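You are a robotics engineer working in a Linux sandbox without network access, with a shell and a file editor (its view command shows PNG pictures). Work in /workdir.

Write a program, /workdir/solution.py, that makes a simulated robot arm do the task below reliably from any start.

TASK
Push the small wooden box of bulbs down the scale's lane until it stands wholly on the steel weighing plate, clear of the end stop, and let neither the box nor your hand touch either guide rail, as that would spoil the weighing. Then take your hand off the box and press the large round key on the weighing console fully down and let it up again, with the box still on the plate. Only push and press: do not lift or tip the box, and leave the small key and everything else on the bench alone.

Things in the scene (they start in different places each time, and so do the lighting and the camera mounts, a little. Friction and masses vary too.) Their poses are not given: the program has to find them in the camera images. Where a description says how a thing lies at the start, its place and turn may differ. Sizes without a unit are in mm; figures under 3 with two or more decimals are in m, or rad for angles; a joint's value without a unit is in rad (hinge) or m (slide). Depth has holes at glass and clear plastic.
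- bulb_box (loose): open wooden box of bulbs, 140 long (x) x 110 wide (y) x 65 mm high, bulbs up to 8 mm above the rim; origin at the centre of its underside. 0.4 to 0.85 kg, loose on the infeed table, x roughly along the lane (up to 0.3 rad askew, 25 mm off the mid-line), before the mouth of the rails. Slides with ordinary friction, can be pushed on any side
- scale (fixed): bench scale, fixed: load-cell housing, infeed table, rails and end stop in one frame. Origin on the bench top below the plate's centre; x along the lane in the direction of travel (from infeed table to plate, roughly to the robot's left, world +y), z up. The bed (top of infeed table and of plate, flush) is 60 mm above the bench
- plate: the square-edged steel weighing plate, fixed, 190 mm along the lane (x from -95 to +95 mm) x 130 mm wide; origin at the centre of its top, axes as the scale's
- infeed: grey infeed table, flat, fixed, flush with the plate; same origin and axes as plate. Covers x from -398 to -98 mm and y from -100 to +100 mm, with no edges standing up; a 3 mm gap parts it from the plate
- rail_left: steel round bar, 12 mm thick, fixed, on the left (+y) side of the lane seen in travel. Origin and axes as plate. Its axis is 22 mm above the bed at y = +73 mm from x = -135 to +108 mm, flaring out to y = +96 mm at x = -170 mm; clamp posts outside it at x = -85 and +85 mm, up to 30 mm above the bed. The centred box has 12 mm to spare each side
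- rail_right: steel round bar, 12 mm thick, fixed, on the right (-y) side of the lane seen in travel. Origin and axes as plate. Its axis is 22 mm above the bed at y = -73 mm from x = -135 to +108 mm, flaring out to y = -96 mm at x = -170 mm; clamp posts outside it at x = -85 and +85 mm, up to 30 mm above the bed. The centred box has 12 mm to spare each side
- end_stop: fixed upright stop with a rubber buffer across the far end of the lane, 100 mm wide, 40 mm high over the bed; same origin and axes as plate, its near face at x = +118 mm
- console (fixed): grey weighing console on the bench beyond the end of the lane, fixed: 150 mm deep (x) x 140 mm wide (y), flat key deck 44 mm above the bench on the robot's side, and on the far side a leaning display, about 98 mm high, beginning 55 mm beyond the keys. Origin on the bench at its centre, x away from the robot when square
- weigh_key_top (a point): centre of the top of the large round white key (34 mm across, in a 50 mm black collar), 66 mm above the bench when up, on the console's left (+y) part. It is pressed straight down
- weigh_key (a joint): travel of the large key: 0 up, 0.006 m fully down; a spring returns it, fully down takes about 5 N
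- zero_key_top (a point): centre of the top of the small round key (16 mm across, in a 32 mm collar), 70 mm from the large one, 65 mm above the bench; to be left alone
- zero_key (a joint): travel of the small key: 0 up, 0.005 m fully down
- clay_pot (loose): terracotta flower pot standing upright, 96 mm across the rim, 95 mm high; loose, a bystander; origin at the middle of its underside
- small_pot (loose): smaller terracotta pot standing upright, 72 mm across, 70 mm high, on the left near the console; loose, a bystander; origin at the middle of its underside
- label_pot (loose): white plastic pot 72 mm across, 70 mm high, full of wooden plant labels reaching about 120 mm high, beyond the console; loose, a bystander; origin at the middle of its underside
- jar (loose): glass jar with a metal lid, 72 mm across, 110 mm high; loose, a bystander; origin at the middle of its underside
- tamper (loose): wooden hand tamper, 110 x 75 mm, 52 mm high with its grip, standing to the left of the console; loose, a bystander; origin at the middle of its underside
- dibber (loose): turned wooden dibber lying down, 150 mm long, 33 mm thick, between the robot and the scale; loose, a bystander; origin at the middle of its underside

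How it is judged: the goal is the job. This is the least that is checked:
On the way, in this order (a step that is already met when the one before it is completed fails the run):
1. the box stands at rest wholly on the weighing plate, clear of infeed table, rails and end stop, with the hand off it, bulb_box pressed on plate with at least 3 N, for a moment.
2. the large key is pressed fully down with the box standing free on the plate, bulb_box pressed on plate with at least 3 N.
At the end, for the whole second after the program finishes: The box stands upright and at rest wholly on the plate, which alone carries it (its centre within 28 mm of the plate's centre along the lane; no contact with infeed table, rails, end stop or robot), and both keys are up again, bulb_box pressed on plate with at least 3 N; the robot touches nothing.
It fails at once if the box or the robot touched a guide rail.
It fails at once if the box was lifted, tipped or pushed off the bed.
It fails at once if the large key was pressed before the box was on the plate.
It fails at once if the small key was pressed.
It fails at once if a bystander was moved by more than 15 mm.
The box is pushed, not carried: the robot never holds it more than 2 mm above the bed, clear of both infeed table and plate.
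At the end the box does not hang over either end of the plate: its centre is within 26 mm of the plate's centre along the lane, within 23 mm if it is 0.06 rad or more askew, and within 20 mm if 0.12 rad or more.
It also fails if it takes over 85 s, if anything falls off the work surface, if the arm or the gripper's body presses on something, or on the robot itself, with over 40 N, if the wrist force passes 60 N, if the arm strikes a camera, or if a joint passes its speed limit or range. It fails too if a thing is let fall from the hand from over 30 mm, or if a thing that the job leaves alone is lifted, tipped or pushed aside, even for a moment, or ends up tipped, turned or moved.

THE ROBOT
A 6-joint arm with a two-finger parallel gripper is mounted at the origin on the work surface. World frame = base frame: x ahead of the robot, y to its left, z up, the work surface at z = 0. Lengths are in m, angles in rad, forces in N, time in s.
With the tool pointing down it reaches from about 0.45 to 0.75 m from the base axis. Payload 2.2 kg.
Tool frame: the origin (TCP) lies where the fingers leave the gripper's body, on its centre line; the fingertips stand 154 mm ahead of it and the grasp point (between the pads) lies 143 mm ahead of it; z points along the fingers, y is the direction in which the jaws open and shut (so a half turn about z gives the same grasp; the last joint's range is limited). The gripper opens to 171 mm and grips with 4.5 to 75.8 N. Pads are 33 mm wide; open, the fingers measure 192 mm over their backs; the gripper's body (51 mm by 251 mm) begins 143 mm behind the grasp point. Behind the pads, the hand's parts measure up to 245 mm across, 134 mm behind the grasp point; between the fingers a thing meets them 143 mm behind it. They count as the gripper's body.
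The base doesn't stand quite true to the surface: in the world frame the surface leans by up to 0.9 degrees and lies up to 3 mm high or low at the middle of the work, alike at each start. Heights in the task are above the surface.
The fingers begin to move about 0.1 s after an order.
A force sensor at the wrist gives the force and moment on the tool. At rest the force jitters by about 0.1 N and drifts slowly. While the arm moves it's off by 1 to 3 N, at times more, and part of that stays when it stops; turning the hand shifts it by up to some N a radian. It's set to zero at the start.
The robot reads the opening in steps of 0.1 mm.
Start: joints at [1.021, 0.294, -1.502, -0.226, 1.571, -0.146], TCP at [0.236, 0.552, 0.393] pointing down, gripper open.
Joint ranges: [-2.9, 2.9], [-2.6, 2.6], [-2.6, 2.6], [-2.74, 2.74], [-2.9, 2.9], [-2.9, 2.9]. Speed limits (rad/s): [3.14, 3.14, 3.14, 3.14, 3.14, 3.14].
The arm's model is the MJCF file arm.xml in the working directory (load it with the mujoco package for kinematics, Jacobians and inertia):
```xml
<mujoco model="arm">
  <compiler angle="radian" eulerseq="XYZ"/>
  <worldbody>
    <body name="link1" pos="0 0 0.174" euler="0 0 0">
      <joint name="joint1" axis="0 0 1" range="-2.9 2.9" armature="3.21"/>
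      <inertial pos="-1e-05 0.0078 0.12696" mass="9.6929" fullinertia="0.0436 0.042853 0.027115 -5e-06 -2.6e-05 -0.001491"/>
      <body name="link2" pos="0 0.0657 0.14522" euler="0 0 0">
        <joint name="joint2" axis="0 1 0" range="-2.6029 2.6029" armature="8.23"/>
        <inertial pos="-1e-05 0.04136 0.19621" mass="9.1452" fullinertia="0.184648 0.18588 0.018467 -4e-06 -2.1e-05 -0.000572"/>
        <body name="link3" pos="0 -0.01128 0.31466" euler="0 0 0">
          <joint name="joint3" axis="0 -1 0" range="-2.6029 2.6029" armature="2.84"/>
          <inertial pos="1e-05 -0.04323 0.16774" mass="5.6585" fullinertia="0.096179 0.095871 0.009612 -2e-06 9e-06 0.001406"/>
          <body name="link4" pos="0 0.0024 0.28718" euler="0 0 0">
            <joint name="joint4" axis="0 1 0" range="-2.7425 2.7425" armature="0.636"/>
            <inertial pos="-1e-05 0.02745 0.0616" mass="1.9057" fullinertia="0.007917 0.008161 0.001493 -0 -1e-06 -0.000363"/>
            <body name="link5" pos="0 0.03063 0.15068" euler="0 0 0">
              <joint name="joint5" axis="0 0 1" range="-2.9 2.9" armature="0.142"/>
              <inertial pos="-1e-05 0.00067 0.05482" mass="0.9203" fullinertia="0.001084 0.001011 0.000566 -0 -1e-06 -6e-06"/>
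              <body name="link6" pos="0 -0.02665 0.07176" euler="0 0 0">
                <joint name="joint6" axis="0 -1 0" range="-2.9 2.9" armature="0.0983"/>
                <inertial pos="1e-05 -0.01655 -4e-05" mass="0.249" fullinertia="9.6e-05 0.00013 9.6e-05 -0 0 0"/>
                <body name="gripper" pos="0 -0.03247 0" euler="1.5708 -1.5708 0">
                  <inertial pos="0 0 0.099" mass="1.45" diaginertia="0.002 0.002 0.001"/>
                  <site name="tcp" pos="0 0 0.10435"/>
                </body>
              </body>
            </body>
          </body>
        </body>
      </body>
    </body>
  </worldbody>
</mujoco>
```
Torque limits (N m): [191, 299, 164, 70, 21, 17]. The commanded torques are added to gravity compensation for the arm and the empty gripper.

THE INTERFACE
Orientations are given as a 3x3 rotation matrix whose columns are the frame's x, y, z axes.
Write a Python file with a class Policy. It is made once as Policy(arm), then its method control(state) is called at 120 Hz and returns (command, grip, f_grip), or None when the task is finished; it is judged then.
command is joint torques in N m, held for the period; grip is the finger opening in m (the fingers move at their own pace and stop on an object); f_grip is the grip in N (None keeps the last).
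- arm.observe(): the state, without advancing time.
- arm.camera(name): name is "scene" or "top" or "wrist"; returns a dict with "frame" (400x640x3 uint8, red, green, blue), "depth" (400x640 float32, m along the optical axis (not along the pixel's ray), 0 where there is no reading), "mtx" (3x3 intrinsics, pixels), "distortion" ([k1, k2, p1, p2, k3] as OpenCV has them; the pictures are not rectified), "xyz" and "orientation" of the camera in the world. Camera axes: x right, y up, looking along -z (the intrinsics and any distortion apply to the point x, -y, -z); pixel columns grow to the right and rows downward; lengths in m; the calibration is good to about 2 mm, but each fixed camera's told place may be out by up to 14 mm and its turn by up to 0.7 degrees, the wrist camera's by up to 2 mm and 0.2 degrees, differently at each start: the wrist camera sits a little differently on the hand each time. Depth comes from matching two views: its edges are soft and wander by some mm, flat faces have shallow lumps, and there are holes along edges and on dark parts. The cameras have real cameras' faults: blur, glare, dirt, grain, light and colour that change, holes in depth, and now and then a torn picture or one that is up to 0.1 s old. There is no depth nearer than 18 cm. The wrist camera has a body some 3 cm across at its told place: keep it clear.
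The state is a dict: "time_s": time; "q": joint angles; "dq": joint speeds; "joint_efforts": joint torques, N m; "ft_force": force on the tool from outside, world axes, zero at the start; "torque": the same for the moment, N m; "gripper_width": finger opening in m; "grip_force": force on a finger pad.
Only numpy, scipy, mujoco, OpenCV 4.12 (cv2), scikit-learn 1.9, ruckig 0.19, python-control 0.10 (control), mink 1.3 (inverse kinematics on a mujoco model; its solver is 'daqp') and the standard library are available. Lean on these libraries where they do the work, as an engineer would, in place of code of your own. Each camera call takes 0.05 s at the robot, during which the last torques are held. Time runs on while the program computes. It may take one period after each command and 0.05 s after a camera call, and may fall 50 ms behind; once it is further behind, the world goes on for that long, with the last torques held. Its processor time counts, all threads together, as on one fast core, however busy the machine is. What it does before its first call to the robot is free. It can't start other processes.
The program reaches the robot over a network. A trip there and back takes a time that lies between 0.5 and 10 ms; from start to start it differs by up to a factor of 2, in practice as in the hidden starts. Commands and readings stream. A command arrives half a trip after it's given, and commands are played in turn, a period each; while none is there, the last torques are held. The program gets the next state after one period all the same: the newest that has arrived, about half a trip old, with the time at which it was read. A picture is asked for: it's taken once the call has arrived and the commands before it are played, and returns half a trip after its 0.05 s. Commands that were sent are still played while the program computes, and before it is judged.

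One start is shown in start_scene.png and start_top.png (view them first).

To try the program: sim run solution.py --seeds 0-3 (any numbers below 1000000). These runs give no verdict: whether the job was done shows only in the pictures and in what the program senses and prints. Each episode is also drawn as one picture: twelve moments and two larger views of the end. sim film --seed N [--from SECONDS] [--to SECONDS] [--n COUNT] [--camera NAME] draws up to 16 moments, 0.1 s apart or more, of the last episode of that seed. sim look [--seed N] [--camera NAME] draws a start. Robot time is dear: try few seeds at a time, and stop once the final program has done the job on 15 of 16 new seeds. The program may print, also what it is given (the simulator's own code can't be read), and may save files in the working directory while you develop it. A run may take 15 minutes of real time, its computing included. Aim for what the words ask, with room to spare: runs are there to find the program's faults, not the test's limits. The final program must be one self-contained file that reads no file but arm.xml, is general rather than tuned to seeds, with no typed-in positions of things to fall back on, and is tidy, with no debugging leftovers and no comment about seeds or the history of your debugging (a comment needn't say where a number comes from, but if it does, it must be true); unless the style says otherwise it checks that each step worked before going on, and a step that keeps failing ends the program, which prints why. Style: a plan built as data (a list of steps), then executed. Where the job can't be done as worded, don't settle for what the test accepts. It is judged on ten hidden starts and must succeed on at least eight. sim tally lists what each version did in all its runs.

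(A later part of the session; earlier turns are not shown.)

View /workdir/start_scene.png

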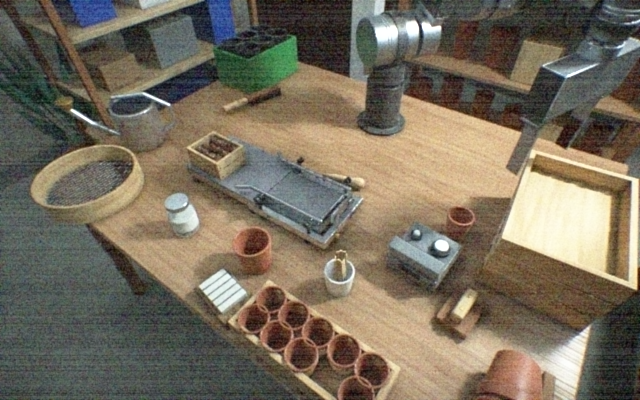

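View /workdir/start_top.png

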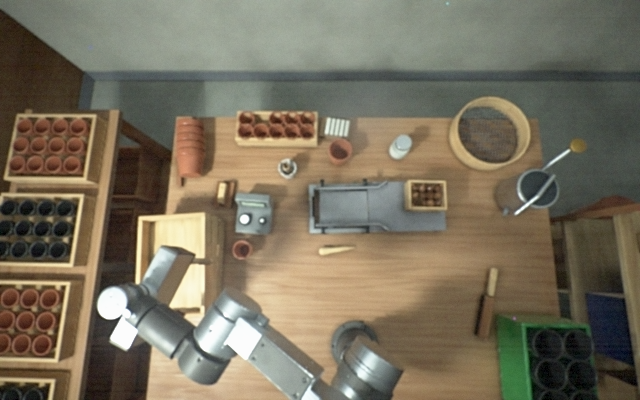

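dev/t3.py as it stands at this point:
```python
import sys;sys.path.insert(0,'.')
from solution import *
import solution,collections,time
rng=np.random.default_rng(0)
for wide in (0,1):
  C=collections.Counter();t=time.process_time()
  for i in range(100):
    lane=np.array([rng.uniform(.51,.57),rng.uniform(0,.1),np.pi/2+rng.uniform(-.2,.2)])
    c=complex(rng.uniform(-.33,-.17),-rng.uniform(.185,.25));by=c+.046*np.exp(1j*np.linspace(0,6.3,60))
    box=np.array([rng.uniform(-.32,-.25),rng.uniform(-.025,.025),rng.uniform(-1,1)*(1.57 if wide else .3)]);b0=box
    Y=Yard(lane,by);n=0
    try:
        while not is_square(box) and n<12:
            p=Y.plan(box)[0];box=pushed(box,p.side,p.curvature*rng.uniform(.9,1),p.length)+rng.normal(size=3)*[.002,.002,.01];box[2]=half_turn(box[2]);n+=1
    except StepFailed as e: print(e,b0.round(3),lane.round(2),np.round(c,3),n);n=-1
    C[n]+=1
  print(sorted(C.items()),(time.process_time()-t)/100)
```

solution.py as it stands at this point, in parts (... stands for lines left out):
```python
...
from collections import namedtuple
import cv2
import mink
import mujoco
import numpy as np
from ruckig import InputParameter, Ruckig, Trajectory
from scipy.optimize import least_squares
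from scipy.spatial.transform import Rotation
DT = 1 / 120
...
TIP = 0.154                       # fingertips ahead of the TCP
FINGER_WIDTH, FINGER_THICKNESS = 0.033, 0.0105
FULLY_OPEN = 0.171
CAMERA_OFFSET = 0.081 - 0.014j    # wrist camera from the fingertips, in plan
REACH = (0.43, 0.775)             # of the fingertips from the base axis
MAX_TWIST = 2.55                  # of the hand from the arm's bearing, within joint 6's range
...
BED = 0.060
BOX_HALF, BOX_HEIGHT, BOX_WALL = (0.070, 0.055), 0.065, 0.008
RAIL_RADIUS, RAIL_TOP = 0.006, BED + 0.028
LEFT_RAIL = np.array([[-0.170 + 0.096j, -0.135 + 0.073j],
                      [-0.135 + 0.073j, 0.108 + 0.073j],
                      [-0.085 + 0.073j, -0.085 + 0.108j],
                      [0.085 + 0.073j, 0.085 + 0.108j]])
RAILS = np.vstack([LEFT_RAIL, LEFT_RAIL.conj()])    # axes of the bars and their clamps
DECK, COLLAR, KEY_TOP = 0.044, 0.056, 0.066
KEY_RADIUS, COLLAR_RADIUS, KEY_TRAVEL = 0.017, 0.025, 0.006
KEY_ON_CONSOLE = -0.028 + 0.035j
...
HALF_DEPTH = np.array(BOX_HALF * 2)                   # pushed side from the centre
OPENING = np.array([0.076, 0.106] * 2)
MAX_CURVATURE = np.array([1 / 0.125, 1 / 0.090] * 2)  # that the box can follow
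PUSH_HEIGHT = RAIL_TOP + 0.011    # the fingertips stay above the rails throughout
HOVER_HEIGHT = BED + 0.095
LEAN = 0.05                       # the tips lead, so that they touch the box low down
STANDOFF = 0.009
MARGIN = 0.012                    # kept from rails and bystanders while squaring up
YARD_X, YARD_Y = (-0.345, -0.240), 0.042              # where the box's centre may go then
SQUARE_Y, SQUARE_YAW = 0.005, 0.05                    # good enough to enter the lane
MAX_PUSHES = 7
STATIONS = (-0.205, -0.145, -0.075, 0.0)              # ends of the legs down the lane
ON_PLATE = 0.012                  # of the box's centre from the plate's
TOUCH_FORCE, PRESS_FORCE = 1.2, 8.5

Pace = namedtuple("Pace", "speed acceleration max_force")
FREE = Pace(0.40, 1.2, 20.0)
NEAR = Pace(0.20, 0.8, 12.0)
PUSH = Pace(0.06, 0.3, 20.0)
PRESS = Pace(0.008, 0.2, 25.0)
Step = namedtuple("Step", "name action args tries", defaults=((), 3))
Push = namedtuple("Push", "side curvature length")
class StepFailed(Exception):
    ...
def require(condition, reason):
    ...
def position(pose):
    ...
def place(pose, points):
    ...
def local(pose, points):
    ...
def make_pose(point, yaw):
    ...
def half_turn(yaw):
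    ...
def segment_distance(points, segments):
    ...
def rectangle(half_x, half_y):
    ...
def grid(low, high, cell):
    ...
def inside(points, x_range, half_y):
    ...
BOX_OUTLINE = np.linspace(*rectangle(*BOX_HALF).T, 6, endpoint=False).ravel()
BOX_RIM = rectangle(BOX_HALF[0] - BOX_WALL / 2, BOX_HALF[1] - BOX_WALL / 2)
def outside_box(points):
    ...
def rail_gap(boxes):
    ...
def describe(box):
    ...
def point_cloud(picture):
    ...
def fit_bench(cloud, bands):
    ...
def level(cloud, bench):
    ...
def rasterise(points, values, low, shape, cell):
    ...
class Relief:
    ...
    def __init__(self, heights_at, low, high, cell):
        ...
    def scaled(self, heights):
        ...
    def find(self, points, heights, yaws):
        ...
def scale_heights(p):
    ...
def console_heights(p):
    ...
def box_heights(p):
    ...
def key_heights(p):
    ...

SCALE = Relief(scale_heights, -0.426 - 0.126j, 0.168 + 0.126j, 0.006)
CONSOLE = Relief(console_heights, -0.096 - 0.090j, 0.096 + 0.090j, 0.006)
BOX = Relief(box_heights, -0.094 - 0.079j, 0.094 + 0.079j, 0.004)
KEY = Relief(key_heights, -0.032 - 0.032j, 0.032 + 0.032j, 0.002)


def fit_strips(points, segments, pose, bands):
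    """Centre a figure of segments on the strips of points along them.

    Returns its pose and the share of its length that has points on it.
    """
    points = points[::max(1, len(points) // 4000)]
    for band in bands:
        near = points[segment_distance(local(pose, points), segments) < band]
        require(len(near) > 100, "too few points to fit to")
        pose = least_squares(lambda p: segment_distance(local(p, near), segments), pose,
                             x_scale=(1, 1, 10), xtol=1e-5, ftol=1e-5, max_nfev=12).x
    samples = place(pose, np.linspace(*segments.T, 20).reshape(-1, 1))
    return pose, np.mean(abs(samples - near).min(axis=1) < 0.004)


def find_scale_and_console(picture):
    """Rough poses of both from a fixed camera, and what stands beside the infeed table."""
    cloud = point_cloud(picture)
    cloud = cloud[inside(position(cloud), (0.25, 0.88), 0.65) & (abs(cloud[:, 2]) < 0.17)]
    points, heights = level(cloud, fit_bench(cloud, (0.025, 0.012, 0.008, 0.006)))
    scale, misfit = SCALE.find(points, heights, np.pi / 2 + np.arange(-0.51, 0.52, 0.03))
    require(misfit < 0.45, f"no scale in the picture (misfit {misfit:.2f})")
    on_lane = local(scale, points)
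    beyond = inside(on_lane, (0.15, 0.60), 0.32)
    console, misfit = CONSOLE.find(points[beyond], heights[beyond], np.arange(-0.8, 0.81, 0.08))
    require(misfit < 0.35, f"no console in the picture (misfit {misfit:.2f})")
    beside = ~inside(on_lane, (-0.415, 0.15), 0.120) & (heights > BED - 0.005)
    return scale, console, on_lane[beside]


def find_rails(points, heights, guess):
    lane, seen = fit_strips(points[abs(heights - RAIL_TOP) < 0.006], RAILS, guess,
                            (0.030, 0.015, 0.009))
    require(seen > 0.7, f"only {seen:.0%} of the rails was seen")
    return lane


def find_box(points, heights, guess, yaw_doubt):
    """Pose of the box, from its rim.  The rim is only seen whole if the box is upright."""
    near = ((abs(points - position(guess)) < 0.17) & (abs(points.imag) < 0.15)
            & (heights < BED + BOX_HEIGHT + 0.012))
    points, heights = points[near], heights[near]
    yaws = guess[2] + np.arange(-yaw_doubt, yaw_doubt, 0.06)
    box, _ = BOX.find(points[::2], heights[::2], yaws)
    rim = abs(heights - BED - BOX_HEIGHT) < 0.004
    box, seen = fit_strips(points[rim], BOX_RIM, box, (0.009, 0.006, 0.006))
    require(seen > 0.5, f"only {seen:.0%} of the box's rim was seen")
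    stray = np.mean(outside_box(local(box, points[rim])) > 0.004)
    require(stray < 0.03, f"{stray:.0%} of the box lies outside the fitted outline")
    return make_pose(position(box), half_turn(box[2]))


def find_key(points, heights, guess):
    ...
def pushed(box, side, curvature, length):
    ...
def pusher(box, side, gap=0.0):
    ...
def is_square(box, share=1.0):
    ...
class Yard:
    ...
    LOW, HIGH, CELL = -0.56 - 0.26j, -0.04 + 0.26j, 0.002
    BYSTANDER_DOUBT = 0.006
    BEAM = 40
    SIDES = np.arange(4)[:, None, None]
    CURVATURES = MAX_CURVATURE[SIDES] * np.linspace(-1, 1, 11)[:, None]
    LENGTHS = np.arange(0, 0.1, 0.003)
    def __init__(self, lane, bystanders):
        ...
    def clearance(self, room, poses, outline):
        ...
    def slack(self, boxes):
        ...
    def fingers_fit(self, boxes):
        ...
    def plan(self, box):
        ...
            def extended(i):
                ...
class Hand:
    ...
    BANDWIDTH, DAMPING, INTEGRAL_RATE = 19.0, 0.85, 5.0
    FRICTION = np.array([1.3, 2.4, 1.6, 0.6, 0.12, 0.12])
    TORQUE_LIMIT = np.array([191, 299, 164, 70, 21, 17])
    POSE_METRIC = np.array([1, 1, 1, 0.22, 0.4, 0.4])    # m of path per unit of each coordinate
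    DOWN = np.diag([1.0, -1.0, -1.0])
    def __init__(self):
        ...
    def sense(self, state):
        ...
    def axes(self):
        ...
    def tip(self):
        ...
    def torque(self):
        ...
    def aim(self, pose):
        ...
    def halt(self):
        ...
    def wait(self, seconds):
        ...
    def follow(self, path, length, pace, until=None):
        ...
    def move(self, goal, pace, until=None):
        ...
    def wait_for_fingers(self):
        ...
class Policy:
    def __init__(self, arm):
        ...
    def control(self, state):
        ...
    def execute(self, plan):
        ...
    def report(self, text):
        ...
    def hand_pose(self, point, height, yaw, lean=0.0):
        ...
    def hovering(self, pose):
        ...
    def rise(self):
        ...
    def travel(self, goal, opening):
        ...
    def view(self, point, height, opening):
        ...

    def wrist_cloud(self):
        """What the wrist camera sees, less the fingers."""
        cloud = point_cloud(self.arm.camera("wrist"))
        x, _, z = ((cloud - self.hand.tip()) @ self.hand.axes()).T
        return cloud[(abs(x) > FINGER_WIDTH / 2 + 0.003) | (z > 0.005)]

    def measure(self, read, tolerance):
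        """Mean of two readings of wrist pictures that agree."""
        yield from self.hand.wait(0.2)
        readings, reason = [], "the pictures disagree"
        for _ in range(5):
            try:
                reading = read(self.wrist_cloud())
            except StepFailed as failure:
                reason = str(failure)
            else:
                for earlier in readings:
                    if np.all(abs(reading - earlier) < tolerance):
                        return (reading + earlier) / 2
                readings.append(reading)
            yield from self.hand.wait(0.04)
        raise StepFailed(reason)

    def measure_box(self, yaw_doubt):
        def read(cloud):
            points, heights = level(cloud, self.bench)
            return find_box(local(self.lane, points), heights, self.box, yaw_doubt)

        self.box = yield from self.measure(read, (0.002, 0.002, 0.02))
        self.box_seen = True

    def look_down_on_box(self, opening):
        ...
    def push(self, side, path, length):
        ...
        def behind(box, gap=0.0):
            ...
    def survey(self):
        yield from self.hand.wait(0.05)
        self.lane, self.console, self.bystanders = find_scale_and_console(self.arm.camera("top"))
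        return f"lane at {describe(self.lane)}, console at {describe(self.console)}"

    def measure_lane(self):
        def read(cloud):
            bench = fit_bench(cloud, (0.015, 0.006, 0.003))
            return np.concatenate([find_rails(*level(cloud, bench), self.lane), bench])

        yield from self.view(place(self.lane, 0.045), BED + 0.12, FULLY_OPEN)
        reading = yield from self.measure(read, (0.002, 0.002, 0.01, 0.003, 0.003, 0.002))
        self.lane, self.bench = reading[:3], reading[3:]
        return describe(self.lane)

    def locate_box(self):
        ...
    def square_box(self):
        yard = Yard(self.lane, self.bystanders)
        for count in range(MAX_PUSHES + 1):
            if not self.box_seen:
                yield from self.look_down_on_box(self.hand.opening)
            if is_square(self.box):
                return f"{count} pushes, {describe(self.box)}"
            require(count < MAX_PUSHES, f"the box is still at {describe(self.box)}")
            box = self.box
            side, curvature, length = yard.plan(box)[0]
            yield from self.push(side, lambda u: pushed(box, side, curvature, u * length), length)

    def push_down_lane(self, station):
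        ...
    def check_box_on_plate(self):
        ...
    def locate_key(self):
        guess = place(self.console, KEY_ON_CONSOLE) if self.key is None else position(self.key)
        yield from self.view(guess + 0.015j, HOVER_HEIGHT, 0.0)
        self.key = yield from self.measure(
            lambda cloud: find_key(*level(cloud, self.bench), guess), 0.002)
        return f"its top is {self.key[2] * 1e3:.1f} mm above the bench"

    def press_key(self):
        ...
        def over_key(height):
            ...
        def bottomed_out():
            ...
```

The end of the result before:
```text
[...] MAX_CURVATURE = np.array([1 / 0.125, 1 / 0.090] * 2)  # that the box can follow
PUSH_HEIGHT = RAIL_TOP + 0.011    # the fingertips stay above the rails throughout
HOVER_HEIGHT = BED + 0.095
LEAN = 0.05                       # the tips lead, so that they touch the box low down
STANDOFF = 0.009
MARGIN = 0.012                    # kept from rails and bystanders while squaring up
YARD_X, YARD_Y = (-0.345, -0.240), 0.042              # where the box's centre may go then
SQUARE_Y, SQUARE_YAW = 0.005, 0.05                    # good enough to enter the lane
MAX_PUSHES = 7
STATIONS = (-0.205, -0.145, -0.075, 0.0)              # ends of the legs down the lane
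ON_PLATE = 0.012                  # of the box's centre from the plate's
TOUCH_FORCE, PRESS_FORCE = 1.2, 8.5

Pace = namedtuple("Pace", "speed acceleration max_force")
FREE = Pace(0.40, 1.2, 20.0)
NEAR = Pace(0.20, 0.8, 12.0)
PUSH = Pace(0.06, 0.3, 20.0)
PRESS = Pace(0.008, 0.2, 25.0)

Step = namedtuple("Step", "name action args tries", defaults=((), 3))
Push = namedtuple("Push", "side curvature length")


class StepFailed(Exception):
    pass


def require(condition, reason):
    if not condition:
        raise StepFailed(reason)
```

```bash
cd /workdir; sed -i 's/YARD_X, YARD_Y = (-0.345, -0.240), 0.042 /YARD_X, YARD_Y = (-0.335, -0.240), 0.034 /' solution.py; OMP_NUM_THREADS=1 python dev/t3.py
cat > dev/t4.py <<'E'
import sys;sys.path.insert(0,'.')
from solution import *
import glob,pickle
rng=np.random.default_rng(0)
for f in sorted(glob.glob('data/run*')):
    d=pickle.load(open(f,'rb'));W=[p for p in d['pics'] if p[1]=='wrist'];T=np.array([p[0] for p in W])
    groups=np.diff(np.r_[0,np.nonzero(np.diff(T)>.7)[0]+1,len(T)])
    p,h=level(point_cloud(W[0][2]),d['bench']);ok=bad=fail=0
    for i in range(30):
        a=rng.uniform(0,6.3);g=d['lane']+[.04*np.cos(a),.04*np.sin(a),rng.uniform(-.05,.05)]
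        try:
            l=find_rails(p,h,g);e=abs(l-d['lane'])
            if e[:2].max()<.0015 and e[2]<.005: ok+=1
            else: bad+=1;print(e)
        except StepFailed: fail+=1
    print(groups,'rails ok/bad/fail',ok,bad,fail)
E
OMP_NUM_THREADS=1 python dev/t4.py
```

```text
[(0, 3), (1, 81), (2, 16)] 0.02387606339
[(1, 20), (2, 41), (3, 33), (4, 6)] 0.10496000494
[2 2 2 2 2 2 2 2 2 2 2 2] rails ok/bad/fail 30 0 0
[2 2 2 2 2 2 2 2 2 2 2 2 2] rails ok/bad/fail 30 0 0
[0.00102238 0.00108468 0.01060712]
[0.00211086 0.00038062 0.01339582]
[0.00067882 0.00023818 0.00660326]
[2 2 2 2 2 2 2 2 2 2 2] rails ok/bad/fail 26 3 1
[0.00223507 0.00061501 0.01437616]
[0.00229724 0.00124203 0.01495972]
[0.00220986 0.00146692 0.01539712]
[0.00223257 0.00063392 0.01424404]
[0.00238457 0.00108623 0.01431838]
[0.00359669 0.00145101 0.02273259]
[2 2 2 2 2 2 2 2 2 2 2 2] rails ok/bad/fail 23 6 1
[0.00016468 0.00092309 0.00549231]
[0.00042424 0.0014918  0.01376582]
[0.00030604 0.00150845 0.01311863]
[2 2 2 2 2 2 2 2 2 2 2 2 2] rails ok/bad/fail 26 3 1
[2 2 2 2 2 2 2 2 2 2 2 2 2] rails ok/bad/fail 30 0 0
```

```bash
cd /workdir; python - <<'E'
s=open('solution.py').read()
def rep(a,b):
    global s
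    assert s.count(a)==1,(s.count(a),a)
    s=s.replace(a,b)
a=s.index("def fit_strips");b=s.index("def find_scale_and_console")
s=s[:a]+'''def fit_strips(points, segments, pose, band, final_band):
    """Centre a figure of segments on the points that lie in a narrowing band about it.

    Returns its pose and the mean share of a segment that has points on it.
    """
    points = points[::max(1, len(points) // 3000)]
    for _ in range(20):
        near = points[segment_distance(local(pose, points), segments) < band]
        require(len(near) > 100, "too few points to fit to")
        fit = least_squares(lambda p: segment_distance(local(p, near), segments), pose,
                            x_scale=(1, 1, 10), xtol=1e-5, ftol=1e-5, max_nfev=12)
        pose, change = fit.x, abs(fit.x - pose)
        if band == final_band and np.all(change < (0.0001, 0.0001, 0.001)):
            samples = place(pose, np.linspace(*segments.T, 20).reshape(-1, 1))
            return pose, np.mean(abs(samples - near).min(axis=1) < 0.004)
        band = max(0.7 * band, final_band)
    raise StepFailed("the fit does not settle")


'''+s[b:]
rep('''    lane, seen = fit_strips(points[abs(heights - RAIL_TOP) < 0.006], RAILS, guess,
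                            (0.030, 0.015, 0.009))
''','''    lane, seen = fit_strips(points[abs(heights - RAIL_TOP) < 0.006], RAILS, guess, 0.045, 0.009)
''')
rep("(0.009, 0.006, 0.006))","0.009, 0.006)")
rep('''    def measure(self, read, tolerance):
        """Mean of two readings of wrist pictures that agree."""''','''    def measure(self, read, tolerance):
        """Mean of two results of read(), which takes a picture, that agree."""''')
rep("reading = read(self.wrist_cloud())","reading = read()")
rep('''        def read(cloud):
            points, heights = level(cloud, self.bench)
''','''        def read():
            points, heights = level(self.wrist_cloud(), self.bench)
''')
rep('''        def read(cloud):
            bench =''','''        def read():
            cloud = self.wrist_cloud()
            bench =''')
rep("lambda cloud: find_key(*level(cloud, self.bench), guess), 0.002)","lambda: find_key(*level(self.wrist_cloud(), self.bench), guess), 0.002)")
rep('''        yield from self.hand.wait(0.05)
        self.lane, self.console, self.bystanders = find_scale_and_console(self.arm.camera("top"))
''','''        def read():
            scale, console, self.bystanders = find_scale_and_console(self.arm.camera("top"))
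            return np.array([scale, console])

        self.lane, self.console = yield from self.measure(read, (0.015, 0.015, 0.17))
''')
rep('return f"{count} pushes, {describe(self.box)}"','return f"{describe(self.box)}; pushes needed: {count}"')
open('solution.py','w').write(s)
E
OMP_NUM_THREADS=1 python dev/t4.py;  OMP_NUM_THREADS=1 python dev/t2.py | grep -E "box|shut|plate"
cat > dev/t5.py <<'E'
import sys;sys.path.insert(0,'.')
from solution import *
import glob,pickle
_f=Relief.find;M={}
def ff(s,*a):
    r=_f(s,*a);M.setdefault({SCALE:'scale',CONSOLE:'con',BOX:'box',KEY:'key'}[s],[]).append(r[1]);return r
Relief.find=ff
import solution
_g=solution.fit_strips
def gg(*a):
    r=_g(*a);M.setdefault('seen%d'%len(a[1]),[]).append(r[1]);return r
solution.fit_strips=gg
H=Hand()
for f in sorted(glob.glob('data/run*')):
    d=pickle.load(open(f,'rb'));find_scale_and_console(d['pics'][0][2])
    for i,(t,n,im,q) in enumerate(d['pics'][1:]):
        H.sense(dict(q=q,dq=q*0,ft_force=np.zeros(3)));C=point_cloud(im);x,_,z=((C-H.tip())@H.axes()).T;C=C[(abs(x)>.0195)|(z>.005)]
        p,h=level(C,d['bench']);c=local(d['lane'],complex(*im['xyz'][:2]))
        try:
            if i<2: find_rails(p,h,d['lane'])
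            elif c.real>.15: find_key(p,h,position(d['key'])+.02)
            else:
                b=find_box(local(d['lane'],p),h,np.array([c.real-.02,0,0]),np.pi/2);l=local(b,local(d['lane'],p)[abs(h-.125)<.004]);M.setdefault('stray',[]).append(np.mean(outside_box(l[abs(l)<.17])>.004))
        except StepFailed as e: print(f,t,e)
for k,v in M.items():print(k,len(v),np.round([min(v),np.median(v),max(v)],3))
E
OMP_NUM_THREADS=1 python dev/t5.py
```

```text
[2 2 2 2 2 2 2 2 2 2 2 2] rails ok/bad/fail 30 0 0
[2 2 2 2 2 2 2 2 2 2 2 2 2] rails ok/bad/fail 30 0 0
[2 2 2 2 2 2 2 2 2 2 2] rails ok/bad/fail 30 0 0
[2 2 2 2 2 2 2 2 2 2 2 2] rails ok/bad/fail 30 0 0
[2 2 2 2 2 2 2 2 2 2 2 2 2] rails ok/bad/fail 30 0 0
[2 2 2 2 2 2 2 2 2 2 2 2 2] rails ok/bad/fail 30 0 0
plate [0.5429 0.0707 1.6879] 0.07267200900000004
plate [0.5428 0.0707 1.6884] 0.06458375699999985
   misfit 0.283 box [-0.2787  0.0174 -0.2326] 0.13180116600000003
   misfit 0.280 box [-0.2786  0.0174 -0.2303] 0.1400727639999999
   misfit 0.352 box2 [-0.2795  0.0188 -0.2302] 0.13684494899999988
   misfit 0.349 box2 [-0.2794  0.0188 -0.232 ] 0.1311473219999999
   misfit 0.336 shut [-0.2794  0.0188 -0.2353] 0.13580269700000014
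plate [0.5444 0.0757 1.7349] 0.10005683500000018
plate [0.5443 0.0757 1.7328] 0.071347791
   misfit 0.291 box [-0.249   0.0086 -0.2801] 0.15486796999999974
   misfit 0.285 box [-0.249   0.0087 -0.2795] 0.1351996070000001
   misfit 0.329 box2 [-0.2483  0.0077 -0.2763] 0.1327375270000002
   misfit 0.330 box2 [-0.2485  0.0076 -0.2758] 0.13347984000000013
   misfit 0.330 shut [-0.2484  0.0078 -0.2771] 0.139907558
plate [0.5243 0.0195 1.601 ] 0.07204118000000026
plate [0.5244 0.0194 1.6   ] 0.0791210659999999
   misfit 0.262 box [-0.3151  0.0074 -1.2792] 0.13722746399999997
   misfit 0.247 box [-0.3153  0.0074 -1.2808] 0.1583254980000004
   misfit 0.326 box2 [-0.3167  0.0069 -1.2834] 0.14399396399999986
   misfit 0.326 box2 [-0.3167  0.0068 -1.2814] 0.15575577500000026
   misfit 0.325 shut [-0.3161  0.0069 -1.2885] 0.15236446000000026
data/run_1799216198497.pkl 28.8 only 50% of the box's rim was seen
data/run_1799216198497.pkl 31.2667 only 50% of the box's rim was seen
data/run_1799216198497.pkl 31.375 only 49% of the box's rim was seen
data/run_1799216198497.pkl 34.1167 only 50% of the box's rim was seen
data/run_1799216198497.pkl 36.8333 only 50% of the box's rim was seen
scale 6 [0.225 0.241 0.264]
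con 6 [0.143 0.16  0.197]
seen8 12 [0.906 0.969 1.   ]
box 112 [0.284 0.318 0.327]
seen4 112 [0.488 0.925 1.   ]
stray 107 [0.    0.001 0.002]
key 24 [0.078 0.088 0.118]
```

```bash
cd /workdir; python - <<'E'
s=open('solution.py').read()
s=s.replace('require(seen > 0.5,','require(seen > 0.35,')
s=s.replace('"""Pose of the box, from its rim.  The rim is only seen whole if the box is upright."""','"""Pose of the upright box, from its rim.  From close up only half of that is in view."""')
open('solution.py','w').write(s)
E
sed -n 75,700p solution.py; awk 'length>100' solution.py
```

```text
        raise StepFailed(reason)


# ------------------------------------------------------------------ geometry

def position(pose):
    return pose[..., 0] + 1j * pose[..., 1]


def place(pose, points):
    """Points given in the pose's frame, in the frame that the pose is given in."""
    return position(pose) + np.exp(1j * pose[..., 2]) * points


def local(pose, points):
    """The inverse of place()."""
    return (points - position(pose)) * np.exp(-1j * pose[..., 2])


def make_pose(point, yaw):
    return np.stack(np.broadcast_arrays(point.real, point.imag, yaw), axis=-1)


def half_turn(yaw):
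    """Wrap to +-pi/2: the box and the hand are the same after half a turn."""
    return (yaw + np.pi / 2) % np.pi - np.pi / 2


def segment_distance(points, segments):
    """Distance from each point to the nearest of the segments."""
    start, span = segments[:, 0], segments[:, 1] - segments[:, 0]
    along = (points[..., None] - start) / span
    return (np.abs(along - along.real.clip(0, 1)) * np.abs(span)).min(axis=-1)


def rectangle(half_x, half_y):
    corners = half_x * np.array([1, -1, -1, 1]) + 1j * half_y * np.array([1, 1, -1, -1])
    return np.column_stack([corners, np.roll(corners, -1)])


def grid(low, high, cell):
    """Centres of the cells between two corners, with x along the rows."""
    return (np.arange(low.real + cell / 2, high.real, cell)
            + 1j * np.arange(low.imag + cell / 2, high.imag, cell)[:, None])


def inside(points, x_range, half_y):
    return (points.real > x_range[0]) & (points.real < x_range[1]) & (abs(points.imag) < half_y)


BOX_OUTLINE = np.linspace(*rectangle(*BOX_HALF).T, 6, endpoint=False).ravel()
BOX_RIM = rectangle(BOX_HALF[0] - BOX_WALL / 2, BOX_HALF[1] - BOX_WALL / 2)


def outside_box(points):
    """How far points in the box's frame are beyond its sides."""
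    return np.maximum(abs(points.real) - BOX_HALF[0], abs(points.imag) - BOX_HALF[1])


def rail_gap(boxes):
    """Least gap between the rails and the box in any of the poses."""
    outline = place(np.reshape(boxes, (-1, 1, 3)), BOX_OUTLINE)
    return segment_distance(outline, RAILS).min() - RAIL_RADIUS


def describe(box):
    return f"x {box[0] * 1e3:.1f} mm, y {box[1] * 1e3:.1f} mm, {box[2]:.3f} rad"


# ---------------------------------------------------------------- perception

def point_cloud(picture):
    """World points of a depth picture."""
    rows, columns = np.nonzero(picture["depth"] > 0)
    require(len(rows) > 10000, "the picture has hardly any depth")
    pixels = np.column_stack([columns, rows]).astype(np.float32)[:, None]
    x, y = cv2.undistortPoints(pixels, picture["mtx"], picture["distortion"])[:, 0].T
    points = np.column_stack([x, -y, -np.ones_like(x)]) * picture["depth"][rows, columns, None]
    return points @ picture["orientation"].T + picture["xyz"]


def fit_bench(cloud, bands):
    """(a, b, c) of the bench top z = a x + b y + c, from ever narrower bands about it."""
    cloud = cloud[abs(cloud[:, 2]) < 0.04][::7]
    require(len(cloud) > 300, "the bench is not in view")
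    design = np.column_stack([cloud[:, :2], np.ones(len(cloud))])
    plane = np.array([0, 0, np.median(cloud[:, 2])])
    for band in bands:
        near = abs(design @ plane - cloud[:, 2]) < band
        plane = np.linalg.lstsq(design[near], cloud[near, 2], rcond=None)[0]
    return plane


def level(cloud, bench):
    """A cloud as points in plan and their heights above the bench."""
    return position(cloud), cloud[:, 2] - cloud[:, :2] @ bench[:2] - bench[2]


def rasterise(points, values, low, shape, cell):
    """Mean value of the points in each cell of a grid, 0 where there are none."""
    cells = (points - low) / cell
    column, row = np.floor(cells.real).astype(int), np.floor(cells.imag).astype(int)
    on = (column >= 0) & (column < shape[1]) & (row >= 0) & (row < shape[0])
    index = row[on] * shape[1] + column[on]
    count = np.bincount(index, minlength=shape[0] * shape[1])
    mean = np.bincount(index, values[on], len(count)) / np.maximum(count, 1)
    return mean.reshape(shape).astype(np.float32)


class Relief:
    """Heights that a thing shows from above (NaN where they don't matter)."""

    def __init__(self, heights_at, low, high, cell):
        heights = heights_at(grid(low, high, cell))
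        self.low, self.cell = low, cell
        self.floor, self.depth = np.nanmin(heights), np.nanmax(heights) - np.nanmin(heights)
        self.mask = np.isfinite(heights).astype(np.float32)
        self.template = np.nan_to_num(self.scaled(heights)).astype(np.float32)

    def scaled(self, heights):
        return ((heights - self.floor) / self.depth).clip(0, 1)

    def find(self, points, heights, yaws):
        """The pose that fits best, and its rms misfit (0 to 1).  What is not seen counts as low."""
        require(len(points) > 200, "nothing is seen where the thing should be")
        heights, pad, fits = self.scaled(heights), 4 * self.cell * (1 + 1j), []
        for yaw in yaws:
            turned = points * np.exp(-1j * yaw)
            low = complex(turned.real.min(), turned.imag.min()) - pad
            size = (complex(turned.real.max(), turned.imag.max()) + pad - low) / self.cell
            shape = np.maximum([int(size.imag), int(size.real)], self.template.shape)
            image = rasterise(turned, heights, low, shape, self.cell)
            error, _, cell, _ = cv2.minMaxLoc(
                cv2.matchTemplate(image, self.template, cv2.TM_SQDIFF, mask=self.mask))
            origin = (low + complex(*cell) * self.cell - self.low) * np.exp(1j * yaw)
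            fits.append((make_pose(origin, yaw), np.sqrt(max(error, 0) / self.mask.sum())))
        return min(fits, key=lambda fit: fit[1])


def scale_heights(p):
    bed = (inside(p, (-0.398, -0.098), 0.100) | inside(p, (-0.100, 0.095), 0.075)
           | inside(p, (0.118, 0.130), 0.050))
    return np.select([bed, inside(p, (-0.405, 0.150), 0.107)], [BED, np.nan], 0.0)


def console_heights(p):
    return np.select([inside(p, (0.030, 0.072), 0.067), abs(p - KEY_ON_CONSOLE) < COLLAR_RADIUS,
                      inside(p, (-0.075, 0.075), 0.070)], [0.090, COLLAR, DECK], 0.0)


def box_heights(p):
    return np.select([outside_box(p) > 0, outside_box(p) > -BOX_WALL],
                     [RAIL_TOP, BED + BOX_HEIGHT], BED + 0.8 * BOX_HEIGHT)


def key_heights(p):
    return np.select([abs(p) < KEY_RADIUS, abs(p) < COLLAR_RADIUS], [KEY_TOP, COLLAR], DECK)


SCALE = Relief(scale_heights, -0.426 - 0.126j, 0.168 + 0.126j, 0.006)
CONSOLE = Relief(console_heights, -0.096 - 0.090j, 0.096 + 0.090j, 0.006)
BOX = Relief(box_heights, -0.094 - 0.079j, 0.094 + 0.079j, 0.004)
KEY = Relief(key_heights, -0.032 - 0.032j, 0.032 + 0.032j, 0.002)


def fit_strips(points, segments, pose, band, final_band):
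    """Centre a figure of segments on the points that lie in a narrowing band about it.

    Returns its pose and the mean share of a segment that has points on it.
    """
    points = points[::max(1, len(points) // 3000)]
    for _ in range(20):
        near = points[segment_distance(local(pose, points), segments) < band]
        require(len(near) > 100, "too few points to fit to")
        fit = least_squares(lambda p: segment_distance(local(p, near), segments), pose,
                            x_scale=(1, 1, 10), xtol=1e-5, ftol=1e-5, max_nfev=12)
        pose, change = fit.x, abs(fit.x - pose)
        if band == final_band and np.all(change < (0.0001, 0.0001, 0.001)):
            samples = place(pose, np.linspace(*segments.T, 20).reshape(-1, 1))
            return pose, np.mean(abs(samples - near).min(axis=1) < 0.004)
        band = max(0.7 * band, final_band)
    raise StepFailed("the fit does not settle")


def find_scale_and_console(picture):
    """Rough poses of both from a fixed camera, and what stands beside the infeed table."""
    cloud = point_cloud(picture)
    cloud = cloud[inside(position(cloud), (0.25, 0.88), 0.65) & (abs(cloud[:, 2]) < 0.17)]
    points, heights = level(cloud, fit_bench(cloud, (0.025, 0.012, 0.008, 0.006)))
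    scale, misfit = SCALE.find(points, heights, np.pi / 2 + np.arange(-0.51, 0.52, 0.03))
    require(misfit < 0.45, f"no scale in the picture (misfit {misfit:.2f})")
    on_lane = local(scale, points)
    beyond = inside(on_lane, (0.15, 0.60), 0.32)
    console, misfit = CONSOLE.find(points[beyond], heights[beyond], np.arange(-0.8, 0.81, 0.08))
    require(misfit < 0.35, f"no console in the picture (misfit {misfit:.2f})")
    beside = ~inside(on_lane, (-0.415, 0.15), 0.120) & (heights > BED - 0.005)
    return scale, console, on_lane[beside]


def find_rails(points, heights, guess):
    lane, seen = fit_strips(points[abs(heights - RAIL_TOP) < 0.006], RAILS, guess, 0.045, 0.009)
    require(seen > 0.7, f"only {seen:.0%} of the rails was seen")
    return lane


def find_box(points, heights, guess, yaw_doubt):
    """Pose of the upright box, from its rim.  From close up only half of that is in view."""
    near = ((abs(points - position(guess)) < 0.17) & (abs(points.imag) < 0.15)
            & (heights < BED + BOX_HEIGHT + 0.012))
    points, heights = points[near], heights[near]
    yaws = guess[2] + np.arange(-yaw_doubt, yaw_doubt, 0.06)
    box, _ = BOX.find(points[::2], heights[::2], yaws)
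    rim = abs(heights - BED - BOX_HEIGHT) < 0.004
    box, seen = fit_strips(points[rim], BOX_RIM, box, 0.009, 0.006)
    require(seen > 0.35, f"only {seen:.0%} of the box's rim was seen")
    stray = np.mean(outside_box(local(box, points[rim])) > 0.004)
    require(stray < 0.03, f"{stray:.0%} of the box lies outside the fitted outline")
    return make_pose(position(box), half_turn(box[2]))


def find_key(points, heights, guess):
    """(x, y, height) of the top of the large key, which must be up."""
    near = abs(points - guess) < 0.09
    points, heights = points[near], heights[near]
    key, misfit = KEY.find(points, heights, [0.0])
    require(misfit < 0.35, f"no large key on the console (misfit {misfit:.2f})")
    centre = position(key)
    top = (abs(points - centre) < COLLAR_RADIUS) & (abs(heights - KEY_TOP) < 0.0035)
    require(top.sum() > 200, "the large key is not up")
    return np.array([*make_pose(points[top].mean(), 0)[:2], np.median(heights[top])])


# ------------------------------------------------------------- push planning

def pushed(box, side, curvature, length):
    """Pose of the box after it has followed the fingers along an arc."""
    turn = curvature * length
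    heading = box[..., 2] + side * np.pi / 2 + turn / 2
    chord = length * np.sinc(turn / (2 * np.pi)) * np.exp(1j * heading)
    return make_pose(position(box) + chord, box[..., 2] + turn)


def pusher(box, side, gap=0.0):
    """Pose of the fingertips at one side of the box, x pointing into it."""
    heading = box[..., 2] + side * np.pi / 2
    back = HALF_DEPTH[side] + FINGER_WIDTH / 2 + gap
    return make_pose(position(box) - back * np.exp(1j * heading), heading)


def is_square(box, share=1.0):
    return ((abs(box[..., 1]) < share * SQUARE_Y)
            & (abs(half_turn(box[..., 2])) < share * SQUARE_YAW))


class Yard:
    """The room about the infeed table, and the search for pushes within it."""

    LOW, HIGH, CELL = -0.56 - 0.26j, -0.04 + 0.26j, 0.002
    BYSTANDER_DOUBT = 0.006
    BEAM = 40
    SIDES = np.arange(4)[:, None, None]
    CURVATURES = MAX_CURVATURE[SIDES] * np.linspace(-1, 1, 11)[:, None]
    LENGTHS = np.arange(0, 0.1, 0.003)

    def __init__(self, lane, bystanders):
        self.base = local(lane, 0j)
        cells = grid(self.LOW, self.HIGH, self.CELL)
        taken = rasterise(bystanders, np.ones(len(bystanders)), self.LOW, cells.shape, self.CELL)
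        distance = cv2.distanceTransform((taken == 0).astype(np.uint8), cv2.DIST_L2, 5)
        self.finger_room = distance * self.CELL - self.BYSTANDER_DOUBT
        self.box_room = np.minimum(self.finger_room, segment_distance(cells, RAILS) - RAIL_RADIUS)

    def clearance(self, room, poses, outline):
        cells = (place(poses[..., None, :], outline) - self.LOW) / self.CELL
        rows = cells.imag.astype(int).clip(0, room.shape[0] - 1)
        columns = cells.real.astype(int).clip(0, room.shape[1] - 1)
        return room[rows, columns].min(axis=-1)

    def slack(self, boxes):
        """How far the box is within its limits; negative beyond them."""
        x, y = boxes[..., 0], boxes[..., 1]
        return np.stack([x - YARD_X[0], YARD_X[1] - x, YARD_Y - abs(y),
                         self.clearance(self.box_room, boxes, BOX_OUTLINE) - MARGIN], axis=-1)

    def fingers_fit(self, boxes):
        hands = pusher(boxes, self.SIDES)
        along = np.linspace(-FINGER_WIDTH / 2 - STANDOFF, FINGER_WIDTH / 2, 4)
        across = (OPENING[self.SIDES, None] + FINGER_THICKNESS) / 2
        outline = np.concatenate([along + 1j * across, along - 1j * across], axis=-1)
        radius = abs(position(hands) - self.base)
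        return ((self.clearance(self.finger_room, hands, outline) > MARGIN + FINGER_THICKNESS / 2)
                & (radius > REACH[0]) & (radius < REACH[1]))

    def plan(self, box):
        """Beam search for the fewest pushes that leave the box square on the mid-line."""
        least_slack = np.minimum(self.slack(box) - self.CELL, 0)
        boxes, plans = box[None], [[]]
        for _ in range(MAX_PUSHES):
            ends = pushed(boxes[:, None, None, None], self.SIDES, self.CURVATURES, self.LENGTHS)
            allowed = (self.slack(ends) >= least_slack).all(axis=-1) & self.fingers_fit(ends)
            allowed = np.logical_and.accumulate(allowed, axis=-1) & (self.LENGTHS > 0)
            ends, moves = ends[allowed], np.argwhere(allowed)
            if not len(ends):
                break

            def extended(i):
                parent, side, bend, stride = moves[i]
                return plans[parent] + [Push(side, self.CURVATURES[side, bend, 0],
                                             self.LENGTHS[stride])]

            offset, skew = abs(ends[:, 1]), abs(half_turn(ends[:, 2]))
            cost = offset + skew / MAX_CURVATURE.max()
            done = is_square(ends, 0.6) & (ends[:, 0] < YARD_X[1])
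            if done.any():
                return extended(np.where(done, cost, np.inf).argmin())
            order = np.argsort(cost - offset / 2)
            _, distinct = np.unique(np.round(ends[order] / (0.015, 0.012, 0.08)) @ (1e6, 1e3, 1),
                                    return_index=True)
            kept = order[np.sort(distinct)[:self.BEAM]]
            boxes, plans = ends[kept], [extended(i) for i in kept]
        raise StepFailed(f"no room to square the box up from {describe(box)}")


# -------------------------------------------------------------------- motion

class Hand:
    """Torque control of the arm along paths of the fingertips.

    A hand pose is (x, y, z, yaw, pitch, roll) of the fingertips in the world;
    with no pitch or roll the fingers point down.  Motions are generators that
    yield once per control period.
    """

    BANDWIDTH, DAMPING, INTEGRAL_RATE = 19.0, 0.85, 5.0
    FRICTION = np.array([1.3, 2.4, 1.6, 0.6, 0.12, 0.12])
    TORQUE_LIMIT = np.array([191, 299, 164, 70, 21, 17])
    POSE_METRIC = np.array([1, 1, 1, 0.22, 0.4, 0.4])    # m of path per unit of each coordinate
    DOWN = np.diag([1.0, -1.0, -1.0])

    def __init__(self):
        self.model = mujoco.MjModel.from_xml_path("arm.xml")
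        self.model.opt.gravity[:] = 0
        self.data = mujoco.MjData(self.model)
        self.ik = mink.Configuration(self.model)
        self.ik_task = mink.FrameTask("tcp", "site", position_cost=1.0, orientation_cost=0.3)
        self.ik_limits = [mink.ConfigurationLimit(self.model)]
        self.opening = FULLY_OPEN
        self.integral, self.force = np.zeros(6), np.zeros(3)
        self.integrating = True
        self.state = self.pose = self.q = self.dq = self.ddq = None

    def sense(self, state):
        self.state = state
        self.force += 0.3 * (state["ft_force"] - self.force)
        self.data.qpos[:], self.data.qvel[:] = state["q"], state["dq"]
        mujoco.mj_forward(self.model, self.data)
        if self.pose is None:
            self.ik.update(state["q"])
            self.q = self.ik.q
            self.halt()
            angles = Rotation.from_matrix(self.axes() @ self.DOWN).as_euler("ZYX")
            self.pose = np.concatenate([self.tip(), angles])

    def axes(self):
        return self.data.site_xmat[0].reshape(3, 3)

    def tip(self):
        return self.data.site_xpos[0] + TIP * self.axes()[:, 2]

    def torque(self):
        error = self.q - 1.5 * DT * self.dq - self.state["q"]    # the readings lag
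        if self.integrating:
            self.integral += self.INTEGRAL_RATE * DT * error
        acceleration = (self.ddq + self.BANDWIDTH ** 2 * (error + self.integral)
                        + 2 * self.DAMPING * self.BANDWIDTH * (self.dq - self.state["dq"]))
        torque = np.zeros(6)
        mujoco.mj_mulM(self.model, self.data, torque, acceleration)
        torque += self.data.qfrc_bias + self.FRICTION * np.tanh(self.dq / 0.01)
        return torque.clip(-self.TORQUE_LIMIT, self.TORQUE_LIMIT)

    def aim(self, pose):
        axes = Rotation.from_euler("ZYX", pose[3:]).as_matrix() @ self.DOWN
        self.ik_task.set_target(mink.SE3.from_rotation_and_translation(
            mink.SO3.from_matrix(axes), pose[:3] - TIP * axes[:, 2]))
        dq = mink.solve_ik(self.ik, [self.ik_task], DT, "daqp", 1e-9, limits=self.ik_limits)
        self.ik.integrate_inplace(dq, DT)
        self.pose, self.q, self.dq, self.ddq = pose, self.ik.q, dq, (dq - self.dq) / DT

    def halt(self):
        self.dq, self.ddq = np.zeros(6), np.zeros(6)

    def wait(self, seconds):
        self.halt()
        for _ in range(round(seconds / DT)):
            yield

    def follow(self, path, length, pace, until=None):
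        """Follow path(0..1), or stop early when until() is true.  Returns whether it was."""
        request, profile = InputParameter(1), Trajectory(1)
        request.target_position = [max(length, 1e-4)]
        request.max_velocity, request.max_acceleration = [pace.speed], [pace.acceleration]
        request.max_jerk = [8 * pace.acceleration]
        Ruckig(1).calculate(request, profile)
        force_limit = max(pace.max_force, np.linalg.norm(self.force) + 5)
        for time in np.arange(0, profile.duration + 2 * DT, DT):
            self.aim(path(profile.at_time(time)[0][0] / request.target_position[0]))
            yield
            force = np.linalg.norm(self.force)
            require(force < force_limit, f"the hand met {force:.0f} N")
            if until and until():
                self.halt()
                return True
        return False

    def move(self, goal, pace, until=None):
        start = self.pose
        length = np.linalg.norm((goal - start) * self.POSE_METRIC)
        return (yield from self.follow(lambda u: start + u * (goal - start), length, pace, until))

    def wait_for_fingers(self):
        for _ in range(round(2.5 / DT)):
            if abs(self.state["gripper_width"] - self.opening) < 0.003:
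                return
            yield from self.wait(DT)
        raise StepFailed("the fingers did not reach their opening")


# ------------------------------------------------------------------- the job

class Policy:
    def __init__(self, arm):
        self.arm, self.hand = arm, Hand()
        self.bench = np.zeros(3)
        self.lane = self.console = self.key = None    # in the world
        self.bystanders = self.box = None             # in the lane's frame
        self.box_seen = False                         # since it was last pushed
        self.failures = 0                             # of the current step
        plan = [
            Step("find the scale and the console", self.survey),
            Step("measure the lane", self.measure_lane),
            Step("find the box", self.locate_box),
            Step("square the box up before the rails", self.square_box),
            *[Step(f"push the box to x = {x * 1e3:.0f} mm", self.push_down_lane, (x,))
              for x in STATIONS],
            Step("take the hand off the box", self.check_box_on_plate),
            Step("find the large key", self.locate_key),
            Step("press the large key", self.press_key),
            Step("check that the key is up again", self.locate_key),
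            Step("check that the box is still on the plate", self.check_box_on_plate),
        ]
        self.run = self.execute(plan)

    def control(self, state):
        self.hand.sense(state)
        try:
            next(self.run)
        except StopIteration:
            return None
        return self.hand.torque(), self.hand.opening, 10.0

    def execute(self, plan):
        for step in plan:
            self.failures = 0
            while self.failures < step.tries:
                try:
                    result = yield from step.action(*step.args)
                except StepFailed as failure:
                    self.failures += 1
                    self.report(f"{step.name}: try {self.failures} failed: {failure}")
                    yield from self.hand.wait(0.1)
                else:
                    self.report(f"{step.name}: {result}")
                    break
            else:
                self.report(f"giving up, as this keeps failing: {step.name}")
                try:
                    yield from self.rise()
                except StepFailed as failure:
                    self.report(f"could not withdraw: {failure}")
                return
        self.report("done")

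    def report(self, text):
        print(f"{self.hand.state['time_s']:5.1f} s  {text}")

    # Moving about.

    def hand_pose(self, point, height, yaw, lean=0.0):
        """Fingers down, their tips swung by lean towards yaw."""
        z = height + self.bench @ (point.real, point.imag, 1)
        return np.array([point.real, point.imag, z, yaw, -lean, 0])

    def hovering(self, pose):
        """The same hand pose, raised if need be above everything near the scale."""
        raised = pose.copy()
        raised[2] = max(pose[2], HOVER_HEIGHT + self.bench @ (*pose[:2], 1))
        return raised

    def rise(self):
        above = self.hovering(self.hand.pose)
        if above[2] - self.hand.pose[2] > 0.002:
            yield from self.hand.move(above, FREE)

    def travel(self, goal, opening):
        """Up, across and down."""
        yield from self.rise()
        self.hand.opening = opening
        above = self.hovering(goal)
        yield from self.hand.move(above, FREE)
        if goal[2] < above[2]:
            yield from self.hand.wait_for_fingers()
            yield from self.hand.move(goal, NEAR)

    def view(self, point, height, opening):
        """Bring the wrist camera over a point, always turned along the lane.

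        Its mounting error is then the same for the rails as for the box.  A
        retry looks from a little aside, in case glare spoiled the picture.
        """
        yaw = self.lane[2]
        aside = (0, 0.015j, -0.015j)[self.failures % 3]
        tip = point + (aside - CAMERA_OFFSET) * np.exp(1j * yaw)
        yield from self.travel(self.hand_pose(tip, height, yaw), opening)

    # Looking.

    def wrist_cloud(self):
        """What the wrist camera sees, less the fingers."""
        cloud = point_cloud(self.arm.camera("wrist"))
        x, _, z = ((cloud - self.hand.tip()) @ self.hand.axes()).T
        return cloud[(abs(x) > FINGER_WIDTH / 2 + 0.003) | (z > 0.005)]

    def measure(self, read, tolerance):
        """Mean of two results of read(), which takes a picture, that agree."""
        yield from self.hand.wait(0.2)
        readings, reason = [], "the pictures disagree"
        for _ in range(5):
            try:
                reading = read()
            except StepFailed as failure:
                reason = str(failure)
            else:
                for earlier in readings:
                    if np.all(abs(reading - earlier) < tolerance):
                        return (reading + earlier) / 2
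                readings.append(reading)
            yield from self.hand.wait(0.04)
        raise StepFailed(reason)

    def measure_box(self, yaw_doubt):
        def read():
            points, heights = level(self.wrist_cloud(), self.bench)
            return find_box(local(self.lane, points), heights, self.box, yaw_doubt)

        self.box = yield from self.measure(read, (0.002, 0.002, 0.02))
        self.box_seen = True

    def look_down_on_box(self, opening):
        yield from self.view(place(self.lane, position(self.box) + 0.035), HOVER_HEIGHT, opening)
        yield from self.measure_box(np.pi / 2)

    # Pushing.

    def push(self, side, path, length):
        """Push on one side so that the box follows path(0..1), and back off."""
        hand = self.hand
        ends = pusher(np.array([path(0), path(1)]), side)
        twist = self.lane[2] + ends[:, 2] - np.angle(place(self.lane, position(ends)))
        flips = int(np.ceil((twist.max() - MAX_TWIST) / np.pi))    # half turns of the hand

        def behind(box, gap=0.0):
            fingers = pusher(box, side, gap)
            return self.hand_pose(place(self.lane, position(fingers)), PUSH_HEIGHT,
                                  self.lane[2] + fingers[2] - flips * np.pi, LEAN * (-1) ** flips)

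        self.box_seen = False
        start = behind(path(0), STANDOFF)
        if np.linalg.norm((start - hand.pose) * hand.POSE_METRIC) > 0.02:
            yield from self.travel(start, OPENING[side])
        yield from hand.move(behind(path(0)), PUSH)
        yield from hand.follow(lambda u: behind(path(u)), length, PUSH)
        yield from hand.move(behind(path(1), STANDOFF), NEAR)
        self.box = path(1)

    # The steps.  Each raises StepFailed unless its check passes.

    def survey(self):
        def read():
            scale, console, self.bystanders = find_scale_and_console(self.arm.camera("top"))
            return np.array([scale, console])

        self.lane, self.console = yield from self.measure(read, (0.015, 0.015, 0.17))
        return f"lane at {describe(self.lane)}, console at {describe(self.console)}"

    def measure_lane(self):
        def read():
            cloud = self.wrist_cloud()
            bench = fit_bench(cloud, (0.015, 0.006, 0.003))
            return np.concatenate([find_rails(*level(cloud, bench), self.lane), bench])

        yield from self.view(place(self.lane, 0.045), BED + 0.12, FULLY_OPEN)
        reading = yield from self.measure(read, (0.002, 0.002, 0.01, 0.003, 0.003, 0.002))
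        self.lane, self.bench = reading[:3], reading[3:]
        return describe(self.lane)

    def locate_box(self):
        self.box = np.array([np.mean(YARD_X), 0, 0])
        yield from self.look_down_on_box(FULLY_OPEN)
        return describe(self.box)

    def square_box(self):
        yard = Yard(self.lane, self.bystanders)
        for count in range(MAX_PUSHES + 1):
            if not self.box_seen:
                yield from self.look_down_on_box(self.hand.opening)
            if is_square(self.box):
                return f"{describe(self.box)}; pushes needed: {count}"
            require(count < MAX_PUSHES, f"the box is still at {describe(self.box)}")
            box = self.box
            side, curvature, length = yard.plan(box)[0]
            yield from self.push(side, lambda u: pushed(box, side, curvature, u * length), length)

    def push_down_lane(self, station):
        if not self.box_seen:
            yield from self.look_down_on_box(OPENING[0])
        start = self.box
```

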